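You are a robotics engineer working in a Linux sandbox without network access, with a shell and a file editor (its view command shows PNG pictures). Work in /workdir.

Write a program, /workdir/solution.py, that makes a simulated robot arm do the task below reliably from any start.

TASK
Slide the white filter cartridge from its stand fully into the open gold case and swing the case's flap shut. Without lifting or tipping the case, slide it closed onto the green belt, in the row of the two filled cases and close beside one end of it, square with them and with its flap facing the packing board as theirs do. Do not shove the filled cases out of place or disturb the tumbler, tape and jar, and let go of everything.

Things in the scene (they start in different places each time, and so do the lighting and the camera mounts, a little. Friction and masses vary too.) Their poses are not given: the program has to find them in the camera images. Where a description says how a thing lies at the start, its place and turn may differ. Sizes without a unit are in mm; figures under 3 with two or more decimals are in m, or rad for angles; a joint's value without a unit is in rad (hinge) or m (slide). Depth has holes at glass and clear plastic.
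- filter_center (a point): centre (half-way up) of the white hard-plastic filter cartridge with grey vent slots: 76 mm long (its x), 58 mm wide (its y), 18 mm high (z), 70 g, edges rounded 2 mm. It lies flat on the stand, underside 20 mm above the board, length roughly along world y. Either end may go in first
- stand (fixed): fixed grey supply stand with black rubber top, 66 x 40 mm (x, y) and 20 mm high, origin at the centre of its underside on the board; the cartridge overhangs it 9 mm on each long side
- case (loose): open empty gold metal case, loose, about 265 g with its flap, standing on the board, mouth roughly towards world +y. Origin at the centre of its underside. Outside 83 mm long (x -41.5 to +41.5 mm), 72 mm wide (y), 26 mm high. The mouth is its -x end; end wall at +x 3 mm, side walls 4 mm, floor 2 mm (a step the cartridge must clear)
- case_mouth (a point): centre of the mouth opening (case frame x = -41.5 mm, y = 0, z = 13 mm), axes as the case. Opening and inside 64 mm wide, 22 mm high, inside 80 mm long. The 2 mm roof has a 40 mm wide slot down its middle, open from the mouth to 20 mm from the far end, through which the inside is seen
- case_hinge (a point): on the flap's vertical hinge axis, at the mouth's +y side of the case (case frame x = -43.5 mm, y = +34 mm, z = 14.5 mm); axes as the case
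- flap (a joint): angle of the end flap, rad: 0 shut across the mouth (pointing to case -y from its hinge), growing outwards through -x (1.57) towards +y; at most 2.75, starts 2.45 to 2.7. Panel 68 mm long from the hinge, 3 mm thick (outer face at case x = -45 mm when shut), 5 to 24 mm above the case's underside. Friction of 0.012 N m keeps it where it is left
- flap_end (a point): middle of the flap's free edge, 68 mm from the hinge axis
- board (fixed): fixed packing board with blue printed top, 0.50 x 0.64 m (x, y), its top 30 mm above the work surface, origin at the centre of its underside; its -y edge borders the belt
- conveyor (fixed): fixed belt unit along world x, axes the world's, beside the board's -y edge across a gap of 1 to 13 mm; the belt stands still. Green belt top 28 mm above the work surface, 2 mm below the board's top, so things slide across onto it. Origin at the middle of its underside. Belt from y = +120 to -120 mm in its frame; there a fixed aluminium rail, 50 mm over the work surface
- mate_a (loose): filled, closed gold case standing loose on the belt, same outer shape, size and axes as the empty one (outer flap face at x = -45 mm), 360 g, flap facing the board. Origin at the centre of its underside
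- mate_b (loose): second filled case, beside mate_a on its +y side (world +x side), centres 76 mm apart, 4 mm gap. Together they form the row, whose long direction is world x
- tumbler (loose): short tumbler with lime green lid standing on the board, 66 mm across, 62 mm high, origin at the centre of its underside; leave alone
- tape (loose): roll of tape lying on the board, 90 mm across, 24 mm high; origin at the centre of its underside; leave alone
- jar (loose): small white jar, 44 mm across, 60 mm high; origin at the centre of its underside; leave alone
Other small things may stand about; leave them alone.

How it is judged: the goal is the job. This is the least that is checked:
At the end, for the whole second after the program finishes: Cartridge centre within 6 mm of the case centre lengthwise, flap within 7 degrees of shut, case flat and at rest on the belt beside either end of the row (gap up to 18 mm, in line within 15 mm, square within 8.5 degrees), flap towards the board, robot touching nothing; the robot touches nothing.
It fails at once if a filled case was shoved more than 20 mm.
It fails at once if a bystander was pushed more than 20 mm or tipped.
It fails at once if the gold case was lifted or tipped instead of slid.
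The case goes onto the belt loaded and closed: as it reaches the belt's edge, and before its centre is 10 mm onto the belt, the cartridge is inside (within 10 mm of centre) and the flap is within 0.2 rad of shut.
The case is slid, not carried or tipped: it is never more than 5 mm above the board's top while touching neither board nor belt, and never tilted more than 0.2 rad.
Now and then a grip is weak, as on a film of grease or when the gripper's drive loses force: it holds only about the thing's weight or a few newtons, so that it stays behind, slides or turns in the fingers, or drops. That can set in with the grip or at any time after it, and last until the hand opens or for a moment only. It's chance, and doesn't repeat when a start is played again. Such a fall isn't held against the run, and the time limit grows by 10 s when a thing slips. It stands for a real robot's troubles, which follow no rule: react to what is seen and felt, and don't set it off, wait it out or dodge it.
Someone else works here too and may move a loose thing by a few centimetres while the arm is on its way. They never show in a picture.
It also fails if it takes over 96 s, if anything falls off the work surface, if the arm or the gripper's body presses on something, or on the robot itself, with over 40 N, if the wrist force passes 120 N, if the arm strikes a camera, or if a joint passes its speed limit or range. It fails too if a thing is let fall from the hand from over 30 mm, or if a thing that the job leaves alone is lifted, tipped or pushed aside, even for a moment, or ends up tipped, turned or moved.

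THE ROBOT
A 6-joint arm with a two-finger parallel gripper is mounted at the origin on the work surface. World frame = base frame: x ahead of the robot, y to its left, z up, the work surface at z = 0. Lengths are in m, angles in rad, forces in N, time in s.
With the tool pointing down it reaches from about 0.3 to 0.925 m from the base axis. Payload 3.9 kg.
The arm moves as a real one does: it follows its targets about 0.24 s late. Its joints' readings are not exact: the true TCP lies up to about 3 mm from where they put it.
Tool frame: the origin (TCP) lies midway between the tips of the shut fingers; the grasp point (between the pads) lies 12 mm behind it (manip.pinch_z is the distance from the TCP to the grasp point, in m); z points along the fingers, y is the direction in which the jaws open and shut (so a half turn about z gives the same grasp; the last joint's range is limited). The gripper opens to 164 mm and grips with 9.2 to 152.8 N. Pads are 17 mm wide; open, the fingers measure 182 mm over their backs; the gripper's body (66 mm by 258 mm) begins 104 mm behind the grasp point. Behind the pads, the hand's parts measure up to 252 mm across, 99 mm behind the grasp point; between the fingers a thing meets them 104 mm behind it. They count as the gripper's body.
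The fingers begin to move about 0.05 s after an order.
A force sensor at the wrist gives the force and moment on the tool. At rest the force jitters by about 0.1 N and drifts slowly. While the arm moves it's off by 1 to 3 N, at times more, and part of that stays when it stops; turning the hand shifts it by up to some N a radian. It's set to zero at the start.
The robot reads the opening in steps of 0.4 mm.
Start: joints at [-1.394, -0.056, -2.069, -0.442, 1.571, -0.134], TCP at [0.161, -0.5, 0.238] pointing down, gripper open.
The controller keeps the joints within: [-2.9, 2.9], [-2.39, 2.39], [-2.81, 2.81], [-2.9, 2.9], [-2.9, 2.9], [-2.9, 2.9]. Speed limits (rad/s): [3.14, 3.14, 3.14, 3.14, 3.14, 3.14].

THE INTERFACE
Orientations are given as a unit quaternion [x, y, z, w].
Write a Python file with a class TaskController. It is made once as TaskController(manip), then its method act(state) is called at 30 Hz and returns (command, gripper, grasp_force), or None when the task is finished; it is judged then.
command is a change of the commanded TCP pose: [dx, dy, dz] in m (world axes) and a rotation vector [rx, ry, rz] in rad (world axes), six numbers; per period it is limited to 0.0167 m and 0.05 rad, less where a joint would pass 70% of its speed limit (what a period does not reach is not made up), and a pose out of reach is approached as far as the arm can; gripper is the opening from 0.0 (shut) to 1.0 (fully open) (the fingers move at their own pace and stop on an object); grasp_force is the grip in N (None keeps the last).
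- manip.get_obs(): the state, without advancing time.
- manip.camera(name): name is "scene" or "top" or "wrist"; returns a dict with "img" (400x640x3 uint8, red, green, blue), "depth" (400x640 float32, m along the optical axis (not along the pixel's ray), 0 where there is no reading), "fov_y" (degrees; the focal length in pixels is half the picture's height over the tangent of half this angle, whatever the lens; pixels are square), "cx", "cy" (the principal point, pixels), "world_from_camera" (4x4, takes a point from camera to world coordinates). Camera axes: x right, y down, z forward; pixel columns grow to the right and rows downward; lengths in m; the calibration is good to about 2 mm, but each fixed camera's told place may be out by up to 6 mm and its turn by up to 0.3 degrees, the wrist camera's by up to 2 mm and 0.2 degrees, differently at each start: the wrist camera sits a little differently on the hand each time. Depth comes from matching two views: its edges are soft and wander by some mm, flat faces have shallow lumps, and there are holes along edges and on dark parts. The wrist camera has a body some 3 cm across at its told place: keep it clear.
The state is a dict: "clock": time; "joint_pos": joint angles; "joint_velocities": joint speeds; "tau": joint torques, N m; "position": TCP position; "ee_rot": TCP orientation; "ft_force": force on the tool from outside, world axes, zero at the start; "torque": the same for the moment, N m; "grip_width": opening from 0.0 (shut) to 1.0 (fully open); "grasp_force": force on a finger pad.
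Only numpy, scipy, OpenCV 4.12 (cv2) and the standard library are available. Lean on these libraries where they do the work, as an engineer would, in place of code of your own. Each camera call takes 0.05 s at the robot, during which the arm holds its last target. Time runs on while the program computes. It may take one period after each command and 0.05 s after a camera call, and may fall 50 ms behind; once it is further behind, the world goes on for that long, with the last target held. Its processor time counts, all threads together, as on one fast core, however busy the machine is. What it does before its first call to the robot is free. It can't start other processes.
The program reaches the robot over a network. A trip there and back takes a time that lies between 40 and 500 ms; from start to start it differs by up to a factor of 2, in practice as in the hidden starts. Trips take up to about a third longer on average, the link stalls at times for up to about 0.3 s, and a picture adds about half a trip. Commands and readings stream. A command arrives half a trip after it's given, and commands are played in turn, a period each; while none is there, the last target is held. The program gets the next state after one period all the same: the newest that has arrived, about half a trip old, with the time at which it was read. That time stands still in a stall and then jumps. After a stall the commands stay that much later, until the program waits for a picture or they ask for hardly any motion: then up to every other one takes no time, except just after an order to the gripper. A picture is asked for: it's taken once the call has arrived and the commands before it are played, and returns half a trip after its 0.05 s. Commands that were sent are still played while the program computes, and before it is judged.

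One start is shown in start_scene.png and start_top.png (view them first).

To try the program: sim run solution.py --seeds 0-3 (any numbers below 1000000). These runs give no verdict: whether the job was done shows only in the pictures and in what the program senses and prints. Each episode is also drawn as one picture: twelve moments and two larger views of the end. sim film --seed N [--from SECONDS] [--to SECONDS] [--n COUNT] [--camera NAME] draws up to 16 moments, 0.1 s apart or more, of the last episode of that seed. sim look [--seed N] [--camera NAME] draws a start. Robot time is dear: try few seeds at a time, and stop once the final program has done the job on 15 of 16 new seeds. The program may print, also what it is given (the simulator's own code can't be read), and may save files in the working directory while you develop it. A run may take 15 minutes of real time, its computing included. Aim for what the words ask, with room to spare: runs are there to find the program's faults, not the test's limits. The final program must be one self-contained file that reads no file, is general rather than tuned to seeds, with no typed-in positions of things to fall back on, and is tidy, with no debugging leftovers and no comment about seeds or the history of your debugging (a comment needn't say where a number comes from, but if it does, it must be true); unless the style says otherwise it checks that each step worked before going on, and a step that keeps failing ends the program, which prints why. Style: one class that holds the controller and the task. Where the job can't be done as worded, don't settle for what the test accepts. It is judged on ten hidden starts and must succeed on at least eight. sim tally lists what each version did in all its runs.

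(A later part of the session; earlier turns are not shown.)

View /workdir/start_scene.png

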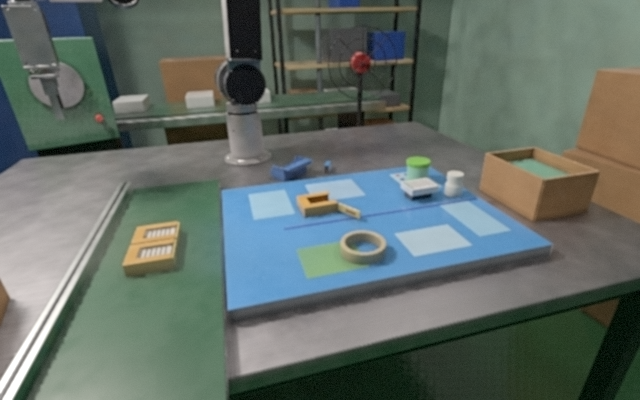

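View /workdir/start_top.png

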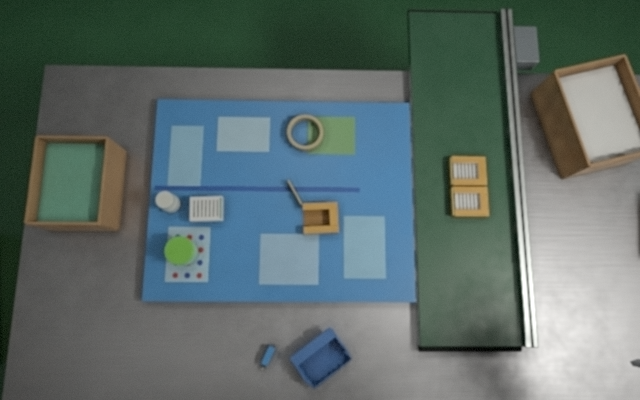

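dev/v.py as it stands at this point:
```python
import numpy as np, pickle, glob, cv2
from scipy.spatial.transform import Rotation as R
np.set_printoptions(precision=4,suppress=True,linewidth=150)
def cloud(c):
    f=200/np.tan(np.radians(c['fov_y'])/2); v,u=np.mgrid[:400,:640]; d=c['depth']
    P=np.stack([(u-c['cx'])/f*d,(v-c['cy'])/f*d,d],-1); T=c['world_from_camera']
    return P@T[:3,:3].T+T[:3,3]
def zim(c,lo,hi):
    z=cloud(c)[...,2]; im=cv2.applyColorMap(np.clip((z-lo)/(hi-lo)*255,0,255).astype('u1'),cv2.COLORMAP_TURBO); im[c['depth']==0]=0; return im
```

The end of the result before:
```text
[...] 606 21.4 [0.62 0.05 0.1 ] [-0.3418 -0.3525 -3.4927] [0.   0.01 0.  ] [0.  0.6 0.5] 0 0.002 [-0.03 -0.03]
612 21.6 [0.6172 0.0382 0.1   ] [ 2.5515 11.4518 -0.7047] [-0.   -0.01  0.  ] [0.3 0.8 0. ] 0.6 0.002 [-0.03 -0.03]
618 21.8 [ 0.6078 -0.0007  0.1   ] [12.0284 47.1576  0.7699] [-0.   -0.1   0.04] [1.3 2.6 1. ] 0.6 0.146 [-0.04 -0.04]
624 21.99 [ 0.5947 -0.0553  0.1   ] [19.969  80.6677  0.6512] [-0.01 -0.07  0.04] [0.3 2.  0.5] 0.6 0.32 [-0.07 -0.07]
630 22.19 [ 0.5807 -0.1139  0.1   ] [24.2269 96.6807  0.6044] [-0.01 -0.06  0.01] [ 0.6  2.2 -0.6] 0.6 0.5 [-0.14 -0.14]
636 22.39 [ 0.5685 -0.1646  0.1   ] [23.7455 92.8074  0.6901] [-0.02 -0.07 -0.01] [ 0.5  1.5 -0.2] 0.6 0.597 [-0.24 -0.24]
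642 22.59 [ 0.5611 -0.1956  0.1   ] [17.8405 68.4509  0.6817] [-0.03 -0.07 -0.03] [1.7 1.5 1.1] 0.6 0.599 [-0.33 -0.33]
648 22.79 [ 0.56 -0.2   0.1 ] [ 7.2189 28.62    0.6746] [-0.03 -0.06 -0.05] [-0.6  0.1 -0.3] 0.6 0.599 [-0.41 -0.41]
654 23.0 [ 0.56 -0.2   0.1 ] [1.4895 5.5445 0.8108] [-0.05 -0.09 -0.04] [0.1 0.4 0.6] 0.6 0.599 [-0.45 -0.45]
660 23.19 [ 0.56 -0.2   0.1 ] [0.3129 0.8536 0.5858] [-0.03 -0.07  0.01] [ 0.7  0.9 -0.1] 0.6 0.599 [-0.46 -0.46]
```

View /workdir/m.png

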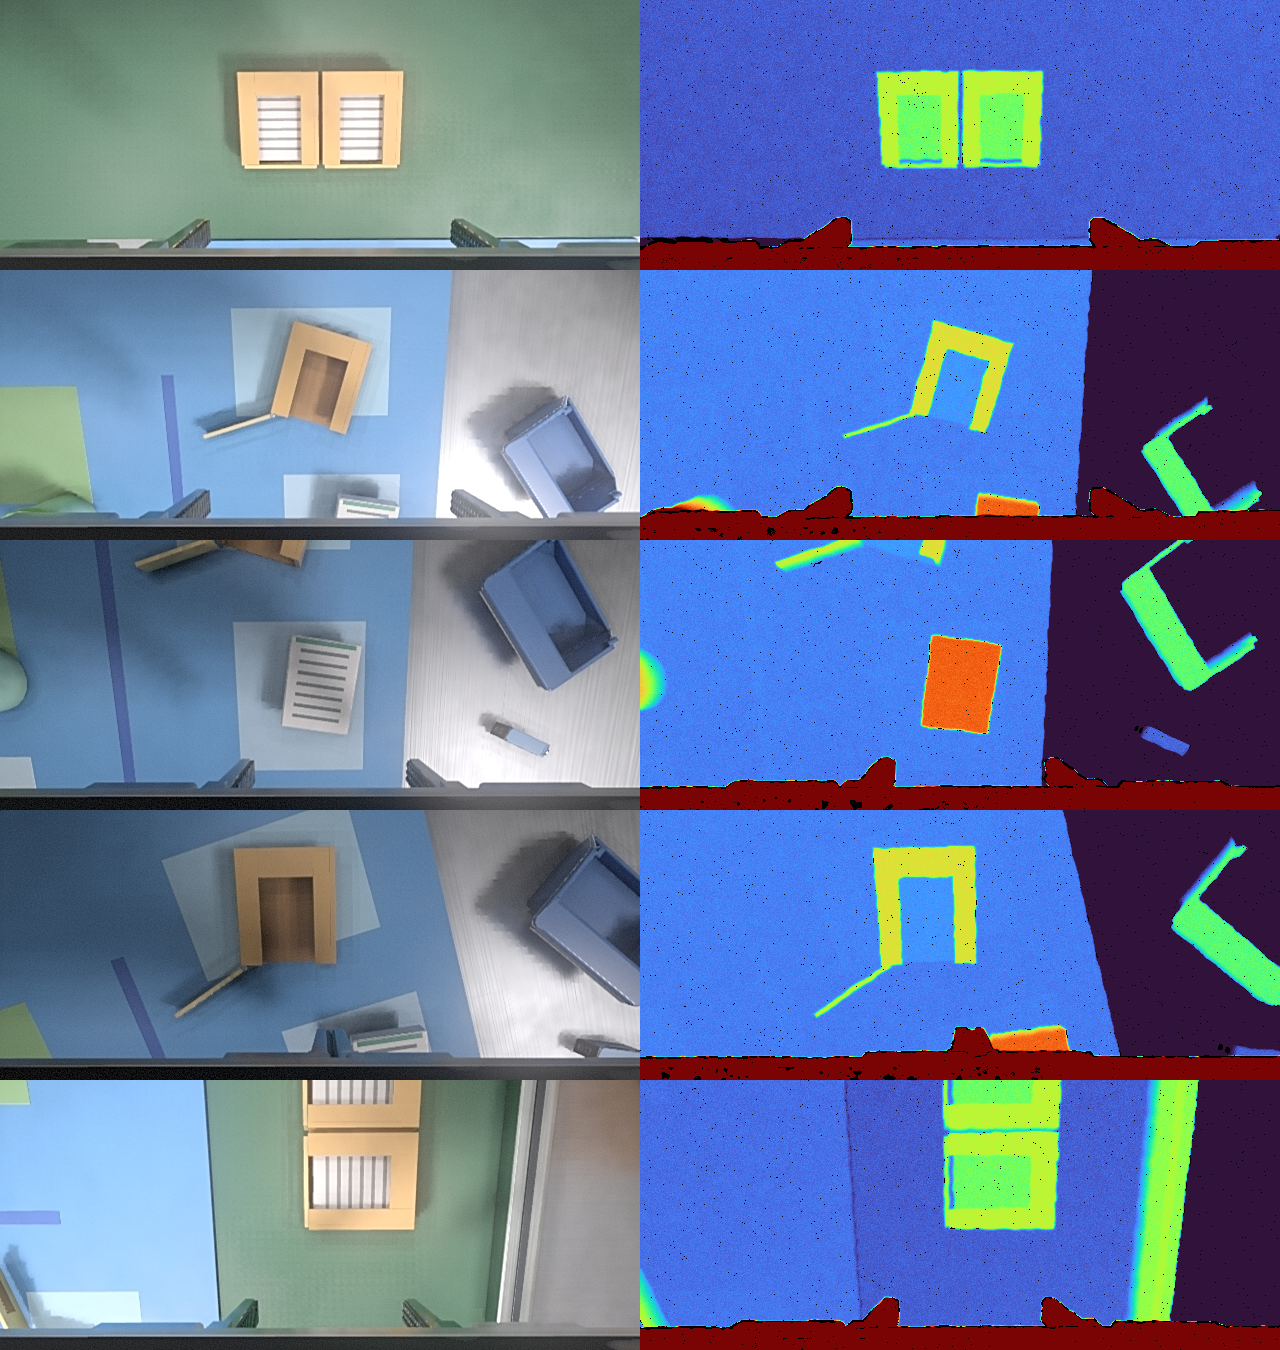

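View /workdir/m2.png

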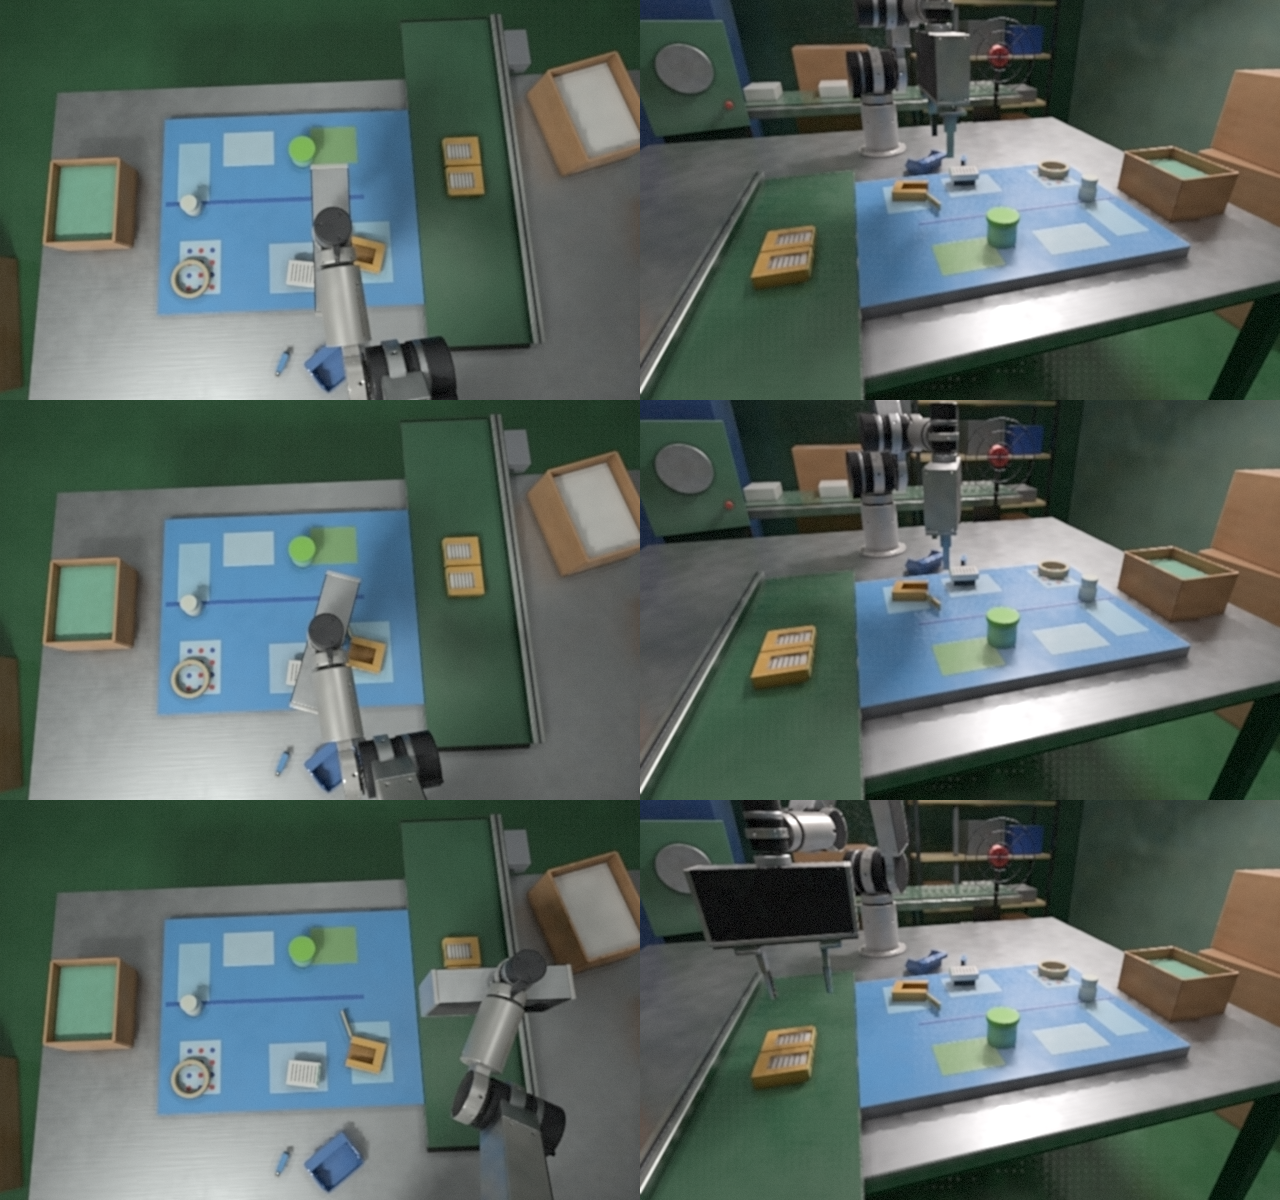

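```bash
cd /workdir; rm -f pics/look_*; for s in $(seq 10 39); do sim look --seed $s --camera top; done | awk '{print $2}' > looks.txt; python3 - <<'E'
import sys; sys.path.insert(0,'dev')
from v import *
ims=[cv2.imread(f.strip())[80:330,150:520] for f in open('looks.txt')]
cv2.imwrite('m.png',np.vstack([np.hstack(ims[i:i+5]) for i in range(0,30,5)]))
log,pics=pickle.load(open('data/probe.pk','rb'))
a=[cv2.resize(p['scene']['img'][y:y+130,x:x+170,::-1],None,fx=4,fy=4,interpolation=cv2.INTER_CUBIC) for p,x,y in((pics[3],220,70),(pics[4],50,100))]
b=[cv2.resize(p['wrist']['img'][195:260,x:x+170,::-1],None,fx=4,fy=4,interpolation=cv2.INTER_CUBIC) for p,x in((pics[3],250),(pics[4],130))]
cv2.imwrite('m2.png',np.vstack([np.hstack(a),np.hstack(b)]))
for k,(pp,yaw) in {3:([.47,.13,.09],-np.pi/2-.3),4:([.56,-.2,.1],0)}.items():
    Rt=(R.from_euler('z',yaw)*R.from_euler('x',np.pi)).as_matrix()
    Q=(cloud(pics[k]['wrist'])-pp)@Rt; Q=Q[pics[k]['wrist']['depth']>0]*1000
    for z in range(0,-100,-8):
        q=Q[(Q[:,2]<z)&(Q[:,2]>z-8)&(Q[:,0]<40)]
        if len(q)>5: print(k,z,len(q),np.percentile(q[:,0],[2,98]).round(1),np.percentile(q[:,1],[1,99]).round(1))
E
```

View /workdir/m.png

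View /workdir/m2.png

```text
3 0 63 [-12.6   8.2] [-197.4  112.5]
3 -8 123 [-10.    8.3] [-185.    90.1]
3 -16 131 [-6.2  8.1] [-83.2  87.7]
3 -24 146 [-1.1  7.9] [-143.2   23.2]
3 -32 153 [3.9 8. ] [-10.7  42.8]
3 -40 133 [2.8 8.3] [-110.8   73. ]
3 -48 67 [ 5.7 10.9] [-41.5  48.2]
3 -56 37 [ 8.5 12.7] [-29.9 124.3]
3 -64 50 [10.7 14.9] [-50.7  83.3]
3 -72 32 [13.2 17.6] [-105.2  112. ]
3 -80 52 [15.  20.4] [-119.9  129. ]
3 -88 88 [18.2 23. ] [-125.3  108.4]
3 -96 165 [21.5 25.7] [-126.3  102.9]
4 0 102 [-10.3   8.4] [-84.2 129.7]
4 -8 221 [-5.8  8.3] [-59.2 120.8]
4 -16 240 [-4.7  8.3] [-75.6 133. ]
4 -24 229 [-2.5  8.2] [-82.1  87.9]
4 -32 239 [0.8 8.4] [-59.9  64.6]
4 -40 221 [3.3 8.4] [-60.2 145. ]
4 -48 135 [ 5.8 10.2] [-68.6  64.3]
4 -56 91 [ 8.3 13. ] [-67.7 105.8]
4 -64 183 [11.3 14.8] [-88.  105.3]
4 -72 41 [13.5 18.3] [-98.2 121.1]
4 -80 91 [16.6 21.1] [-97.6 124.5]
4 -88 81 [19.1 23.7] [-107.6  119.1]
4 -96 145 [22.  26.4] [-102.2  112. ]
```

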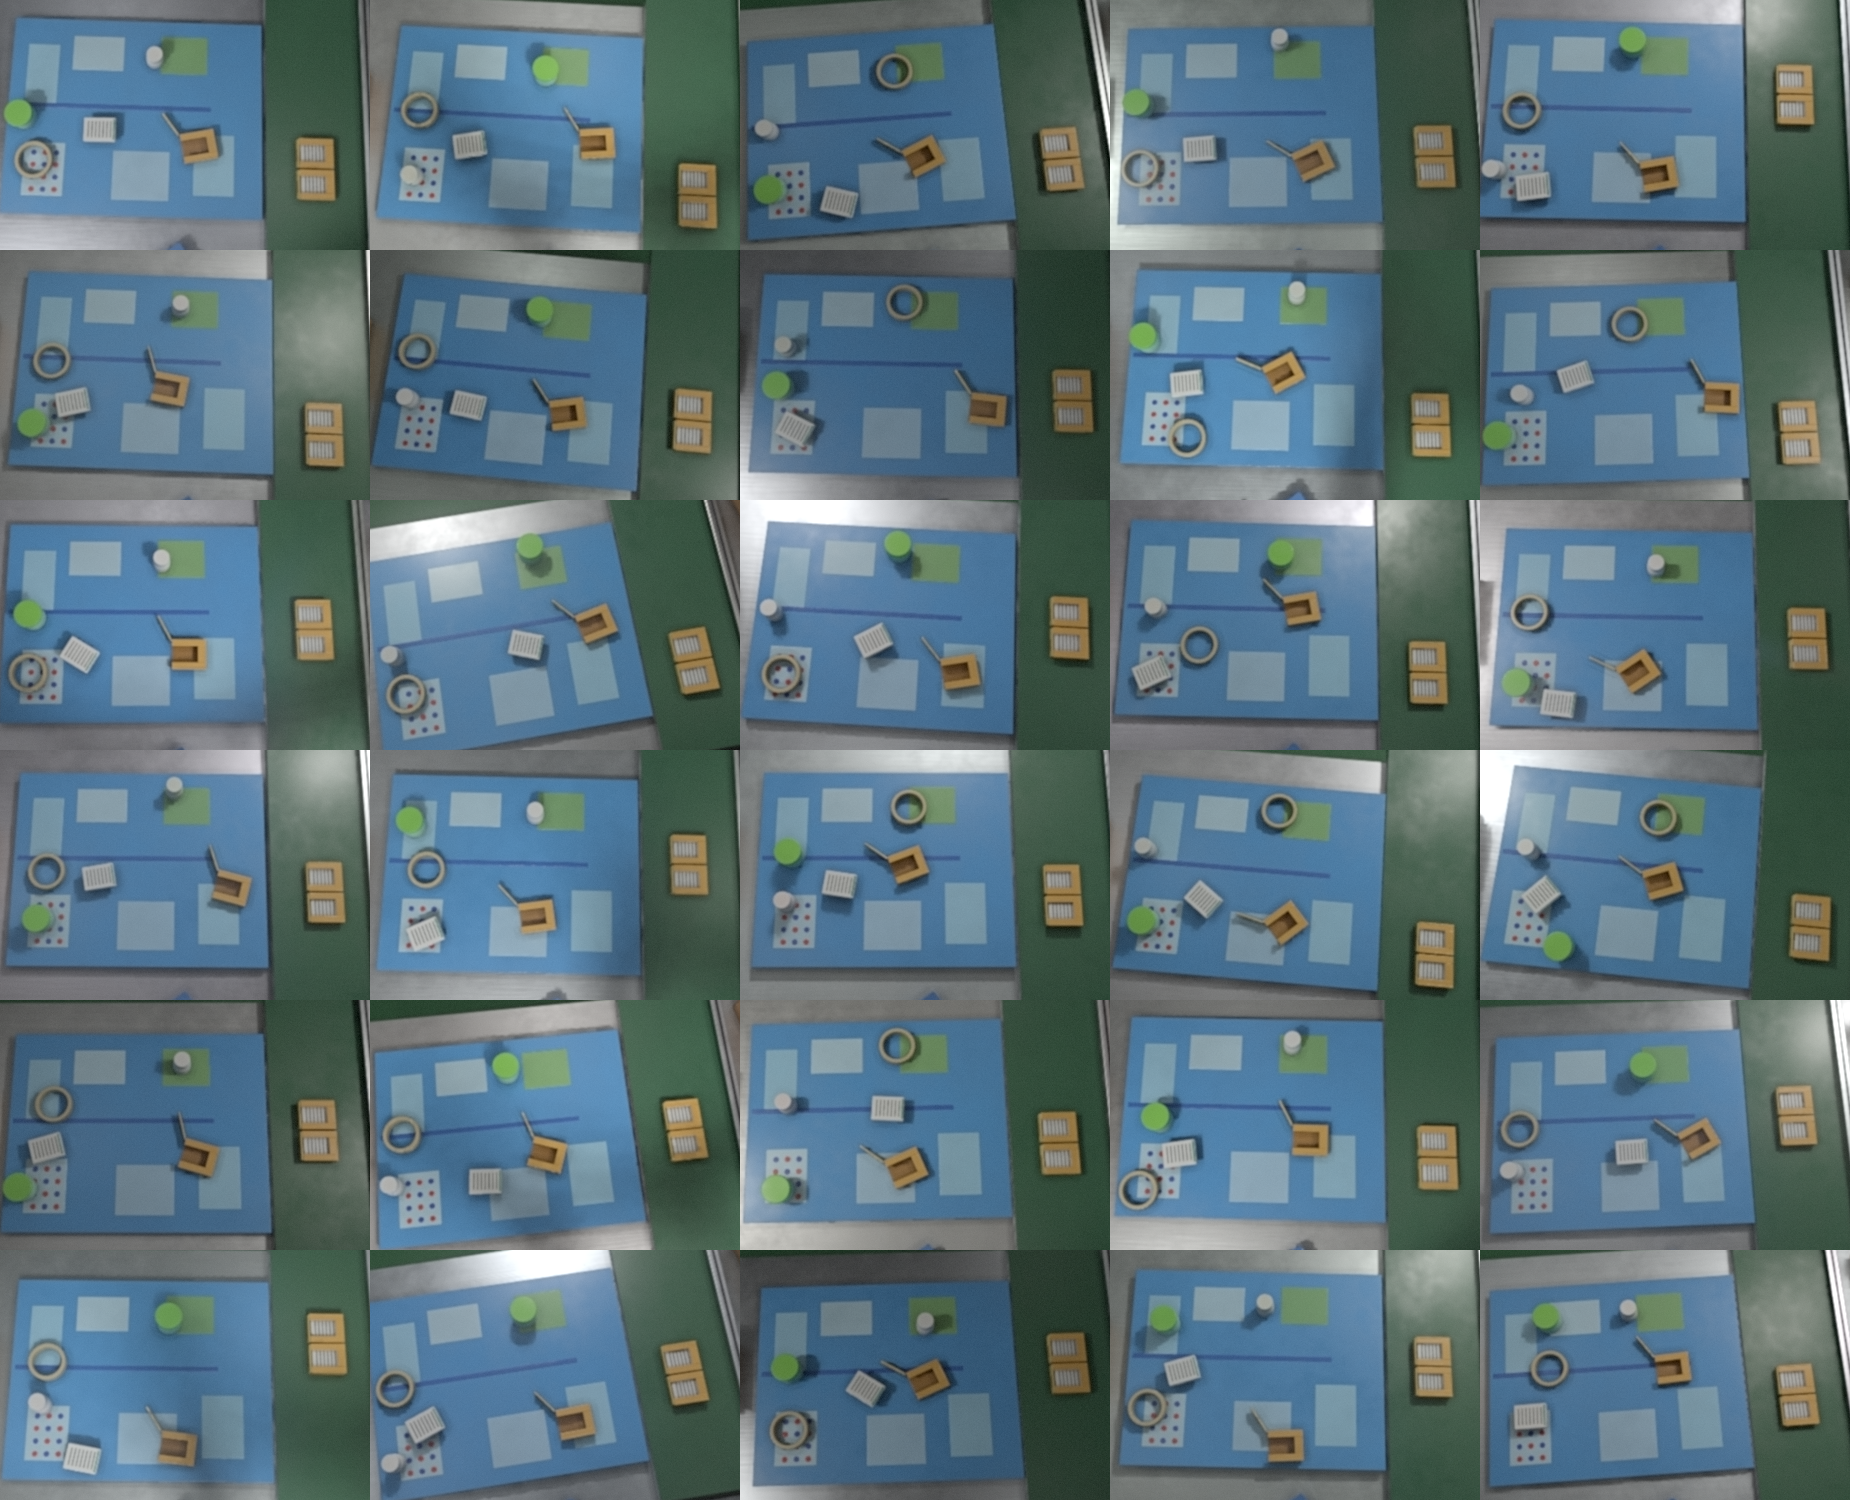

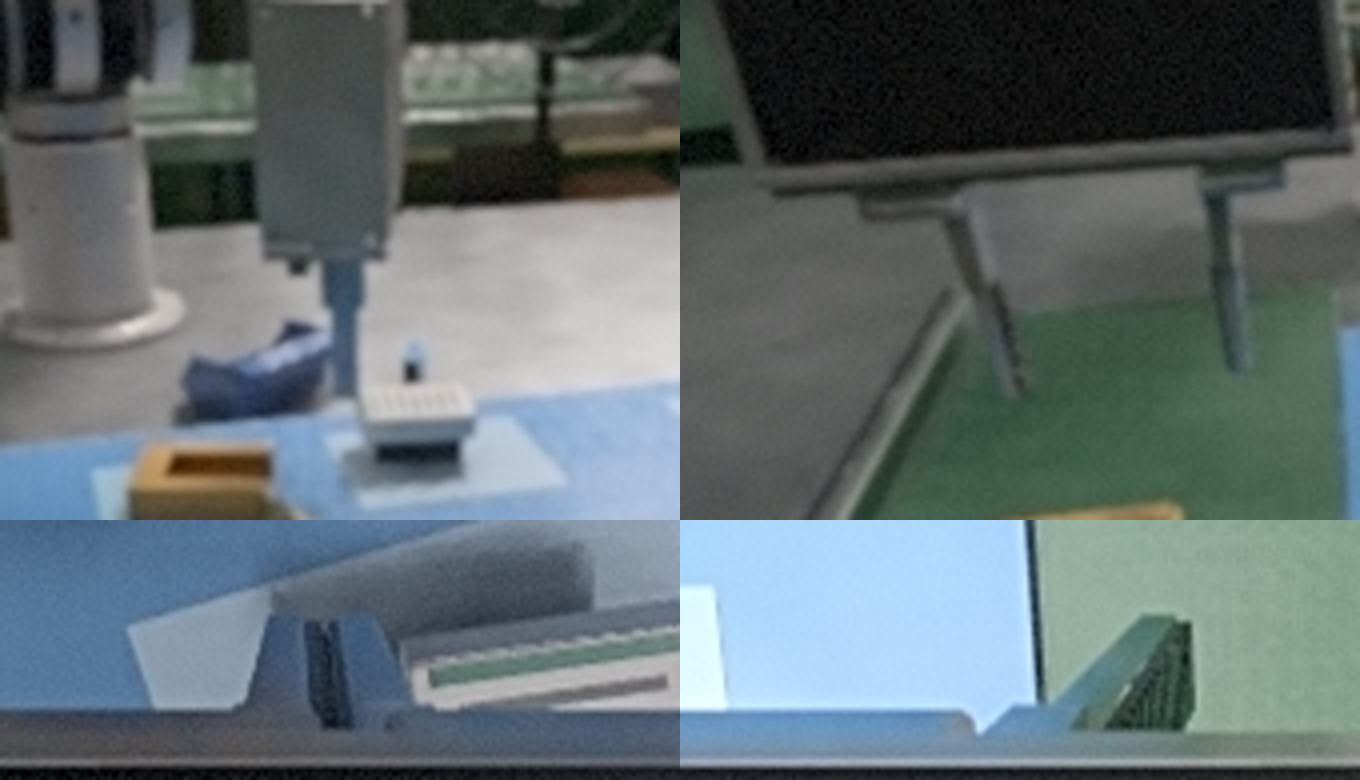

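```bash
cd /workdir; rm -f pics/look_*; python3 - <<'E'
import sys; sys.path.insert(0,'dev')
from v import *
log,pics=pickle.load(open('data/probe.pk','rb'))
out=[]
for k,p in enumerate(pics):
    c=p['wrist']; P=cloud(c); z=P[...,2]; m=(c['depth']>0)&(abs(z-.028)<.005)
    Q=P[m]; A=np.c_[Q[:,:2]-Q[:,:2].mean(0),np.ones(len(Q))]; w=np.linalg.lstsq(A,Q[:,2],rcond=None)[0]
    print(k,w,(Q[:,2]-A@w).std())
    hsv=cv2.cvtColor(c['img'],cv2.COLOR_RGB2HSV)
    for lo,hi in((.05,.058),(.062,.07)):
        t=(c['depth']>0)&(z>lo)&(z<hi)
        if t.sum()>500: print('   ',np.median(z[t]).round(4),np.percentile(hsv[t],[10,50,90],axis=0).T.tolist())
    if k in(1,2,3,4):
        t=((z>.050)&(z<.075)&(c['depth']>0)).astype('u1') if k!=2 else ((z>.062)&(c['depth']>0)).astype('u1')
        x0,y0={1:(195,30),2:(220,60),3:(165,20),4:(260,0)}[k]
        im=cv2.resize(c['img'][y0:y0+190,x0:x0+190,::-1],None,fx=4,fy=4,interpolation=cv2.INTER_NEAREST).copy()
        tt=cv2.resize(cv2.medianBlur(t,3)[y0:y0+190,x0:x0+190],None,fx=4,fy=4,interpolation=cv2.INTER_NEAREST)
        cv2.drawContours(im,cv2.findContours(tt,cv2.RETR_LIST,cv2.CHAIN_APPROX_NONE)[0],-1,(0,0,255),1); out.append(im)
cv2.imwrite('m.png',np.vstack([np.hstack(out[:2]),np.hstack(out[2:])]))
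E
```

View /workdir/m.png

```text
0 [-0.0018 -0.0018  0.0264] 0.0008792802425319542
    0.0524 [[16.0, 17.0, 18.0], [80.0, 93.0, 97.0], [244.0, 254.0, 255.0]]
1 [-0.0003 -0.0026  0.0297] 0.0009133689285172109
    0.0555 [[16.0, 16.0, 17.0], [58.0, 92.0, 99.0], [190.0, 214.0, 232.0]]
    0.0673 [[73.0, 95.0, 150.0], [2.0, 20.0, 58.0], [158.0, 202.0, 247.0]]
2 [ 0.0008 -0.0034  0.0296] 0.0008736620846978511
    0.054 [[16.0, 22.0, 105.0], [30.0, 61.0, 99.0], [98.0, 145.0, 164.79999999999995]]
    0.0676 [[90.0, 150.0, 173.0], [3.0, 5.0, 11.0], [108.0, 161.0, 192.0]]
3 [-0.0004 -0.0034  0.0295] 0.0009115302991828784
    0.0553 [[16.0, 16.0, 17.0], [69.0, 101.0, 110.0], [114.0, 146.0, 159.0]]
    0.0671 [[77.0, 99.0, 150.0], [3.0, 19.0, 49.0], [113.0, 143.0, 183.0]]
4 [-0.0025  0.0042  0.0273] 0.001057402346107767
    0.0521 [[16.0, 17.0, 105.0], [8.0, 95.0, 102.0], [114.0, 223.0, 254.0]]
```

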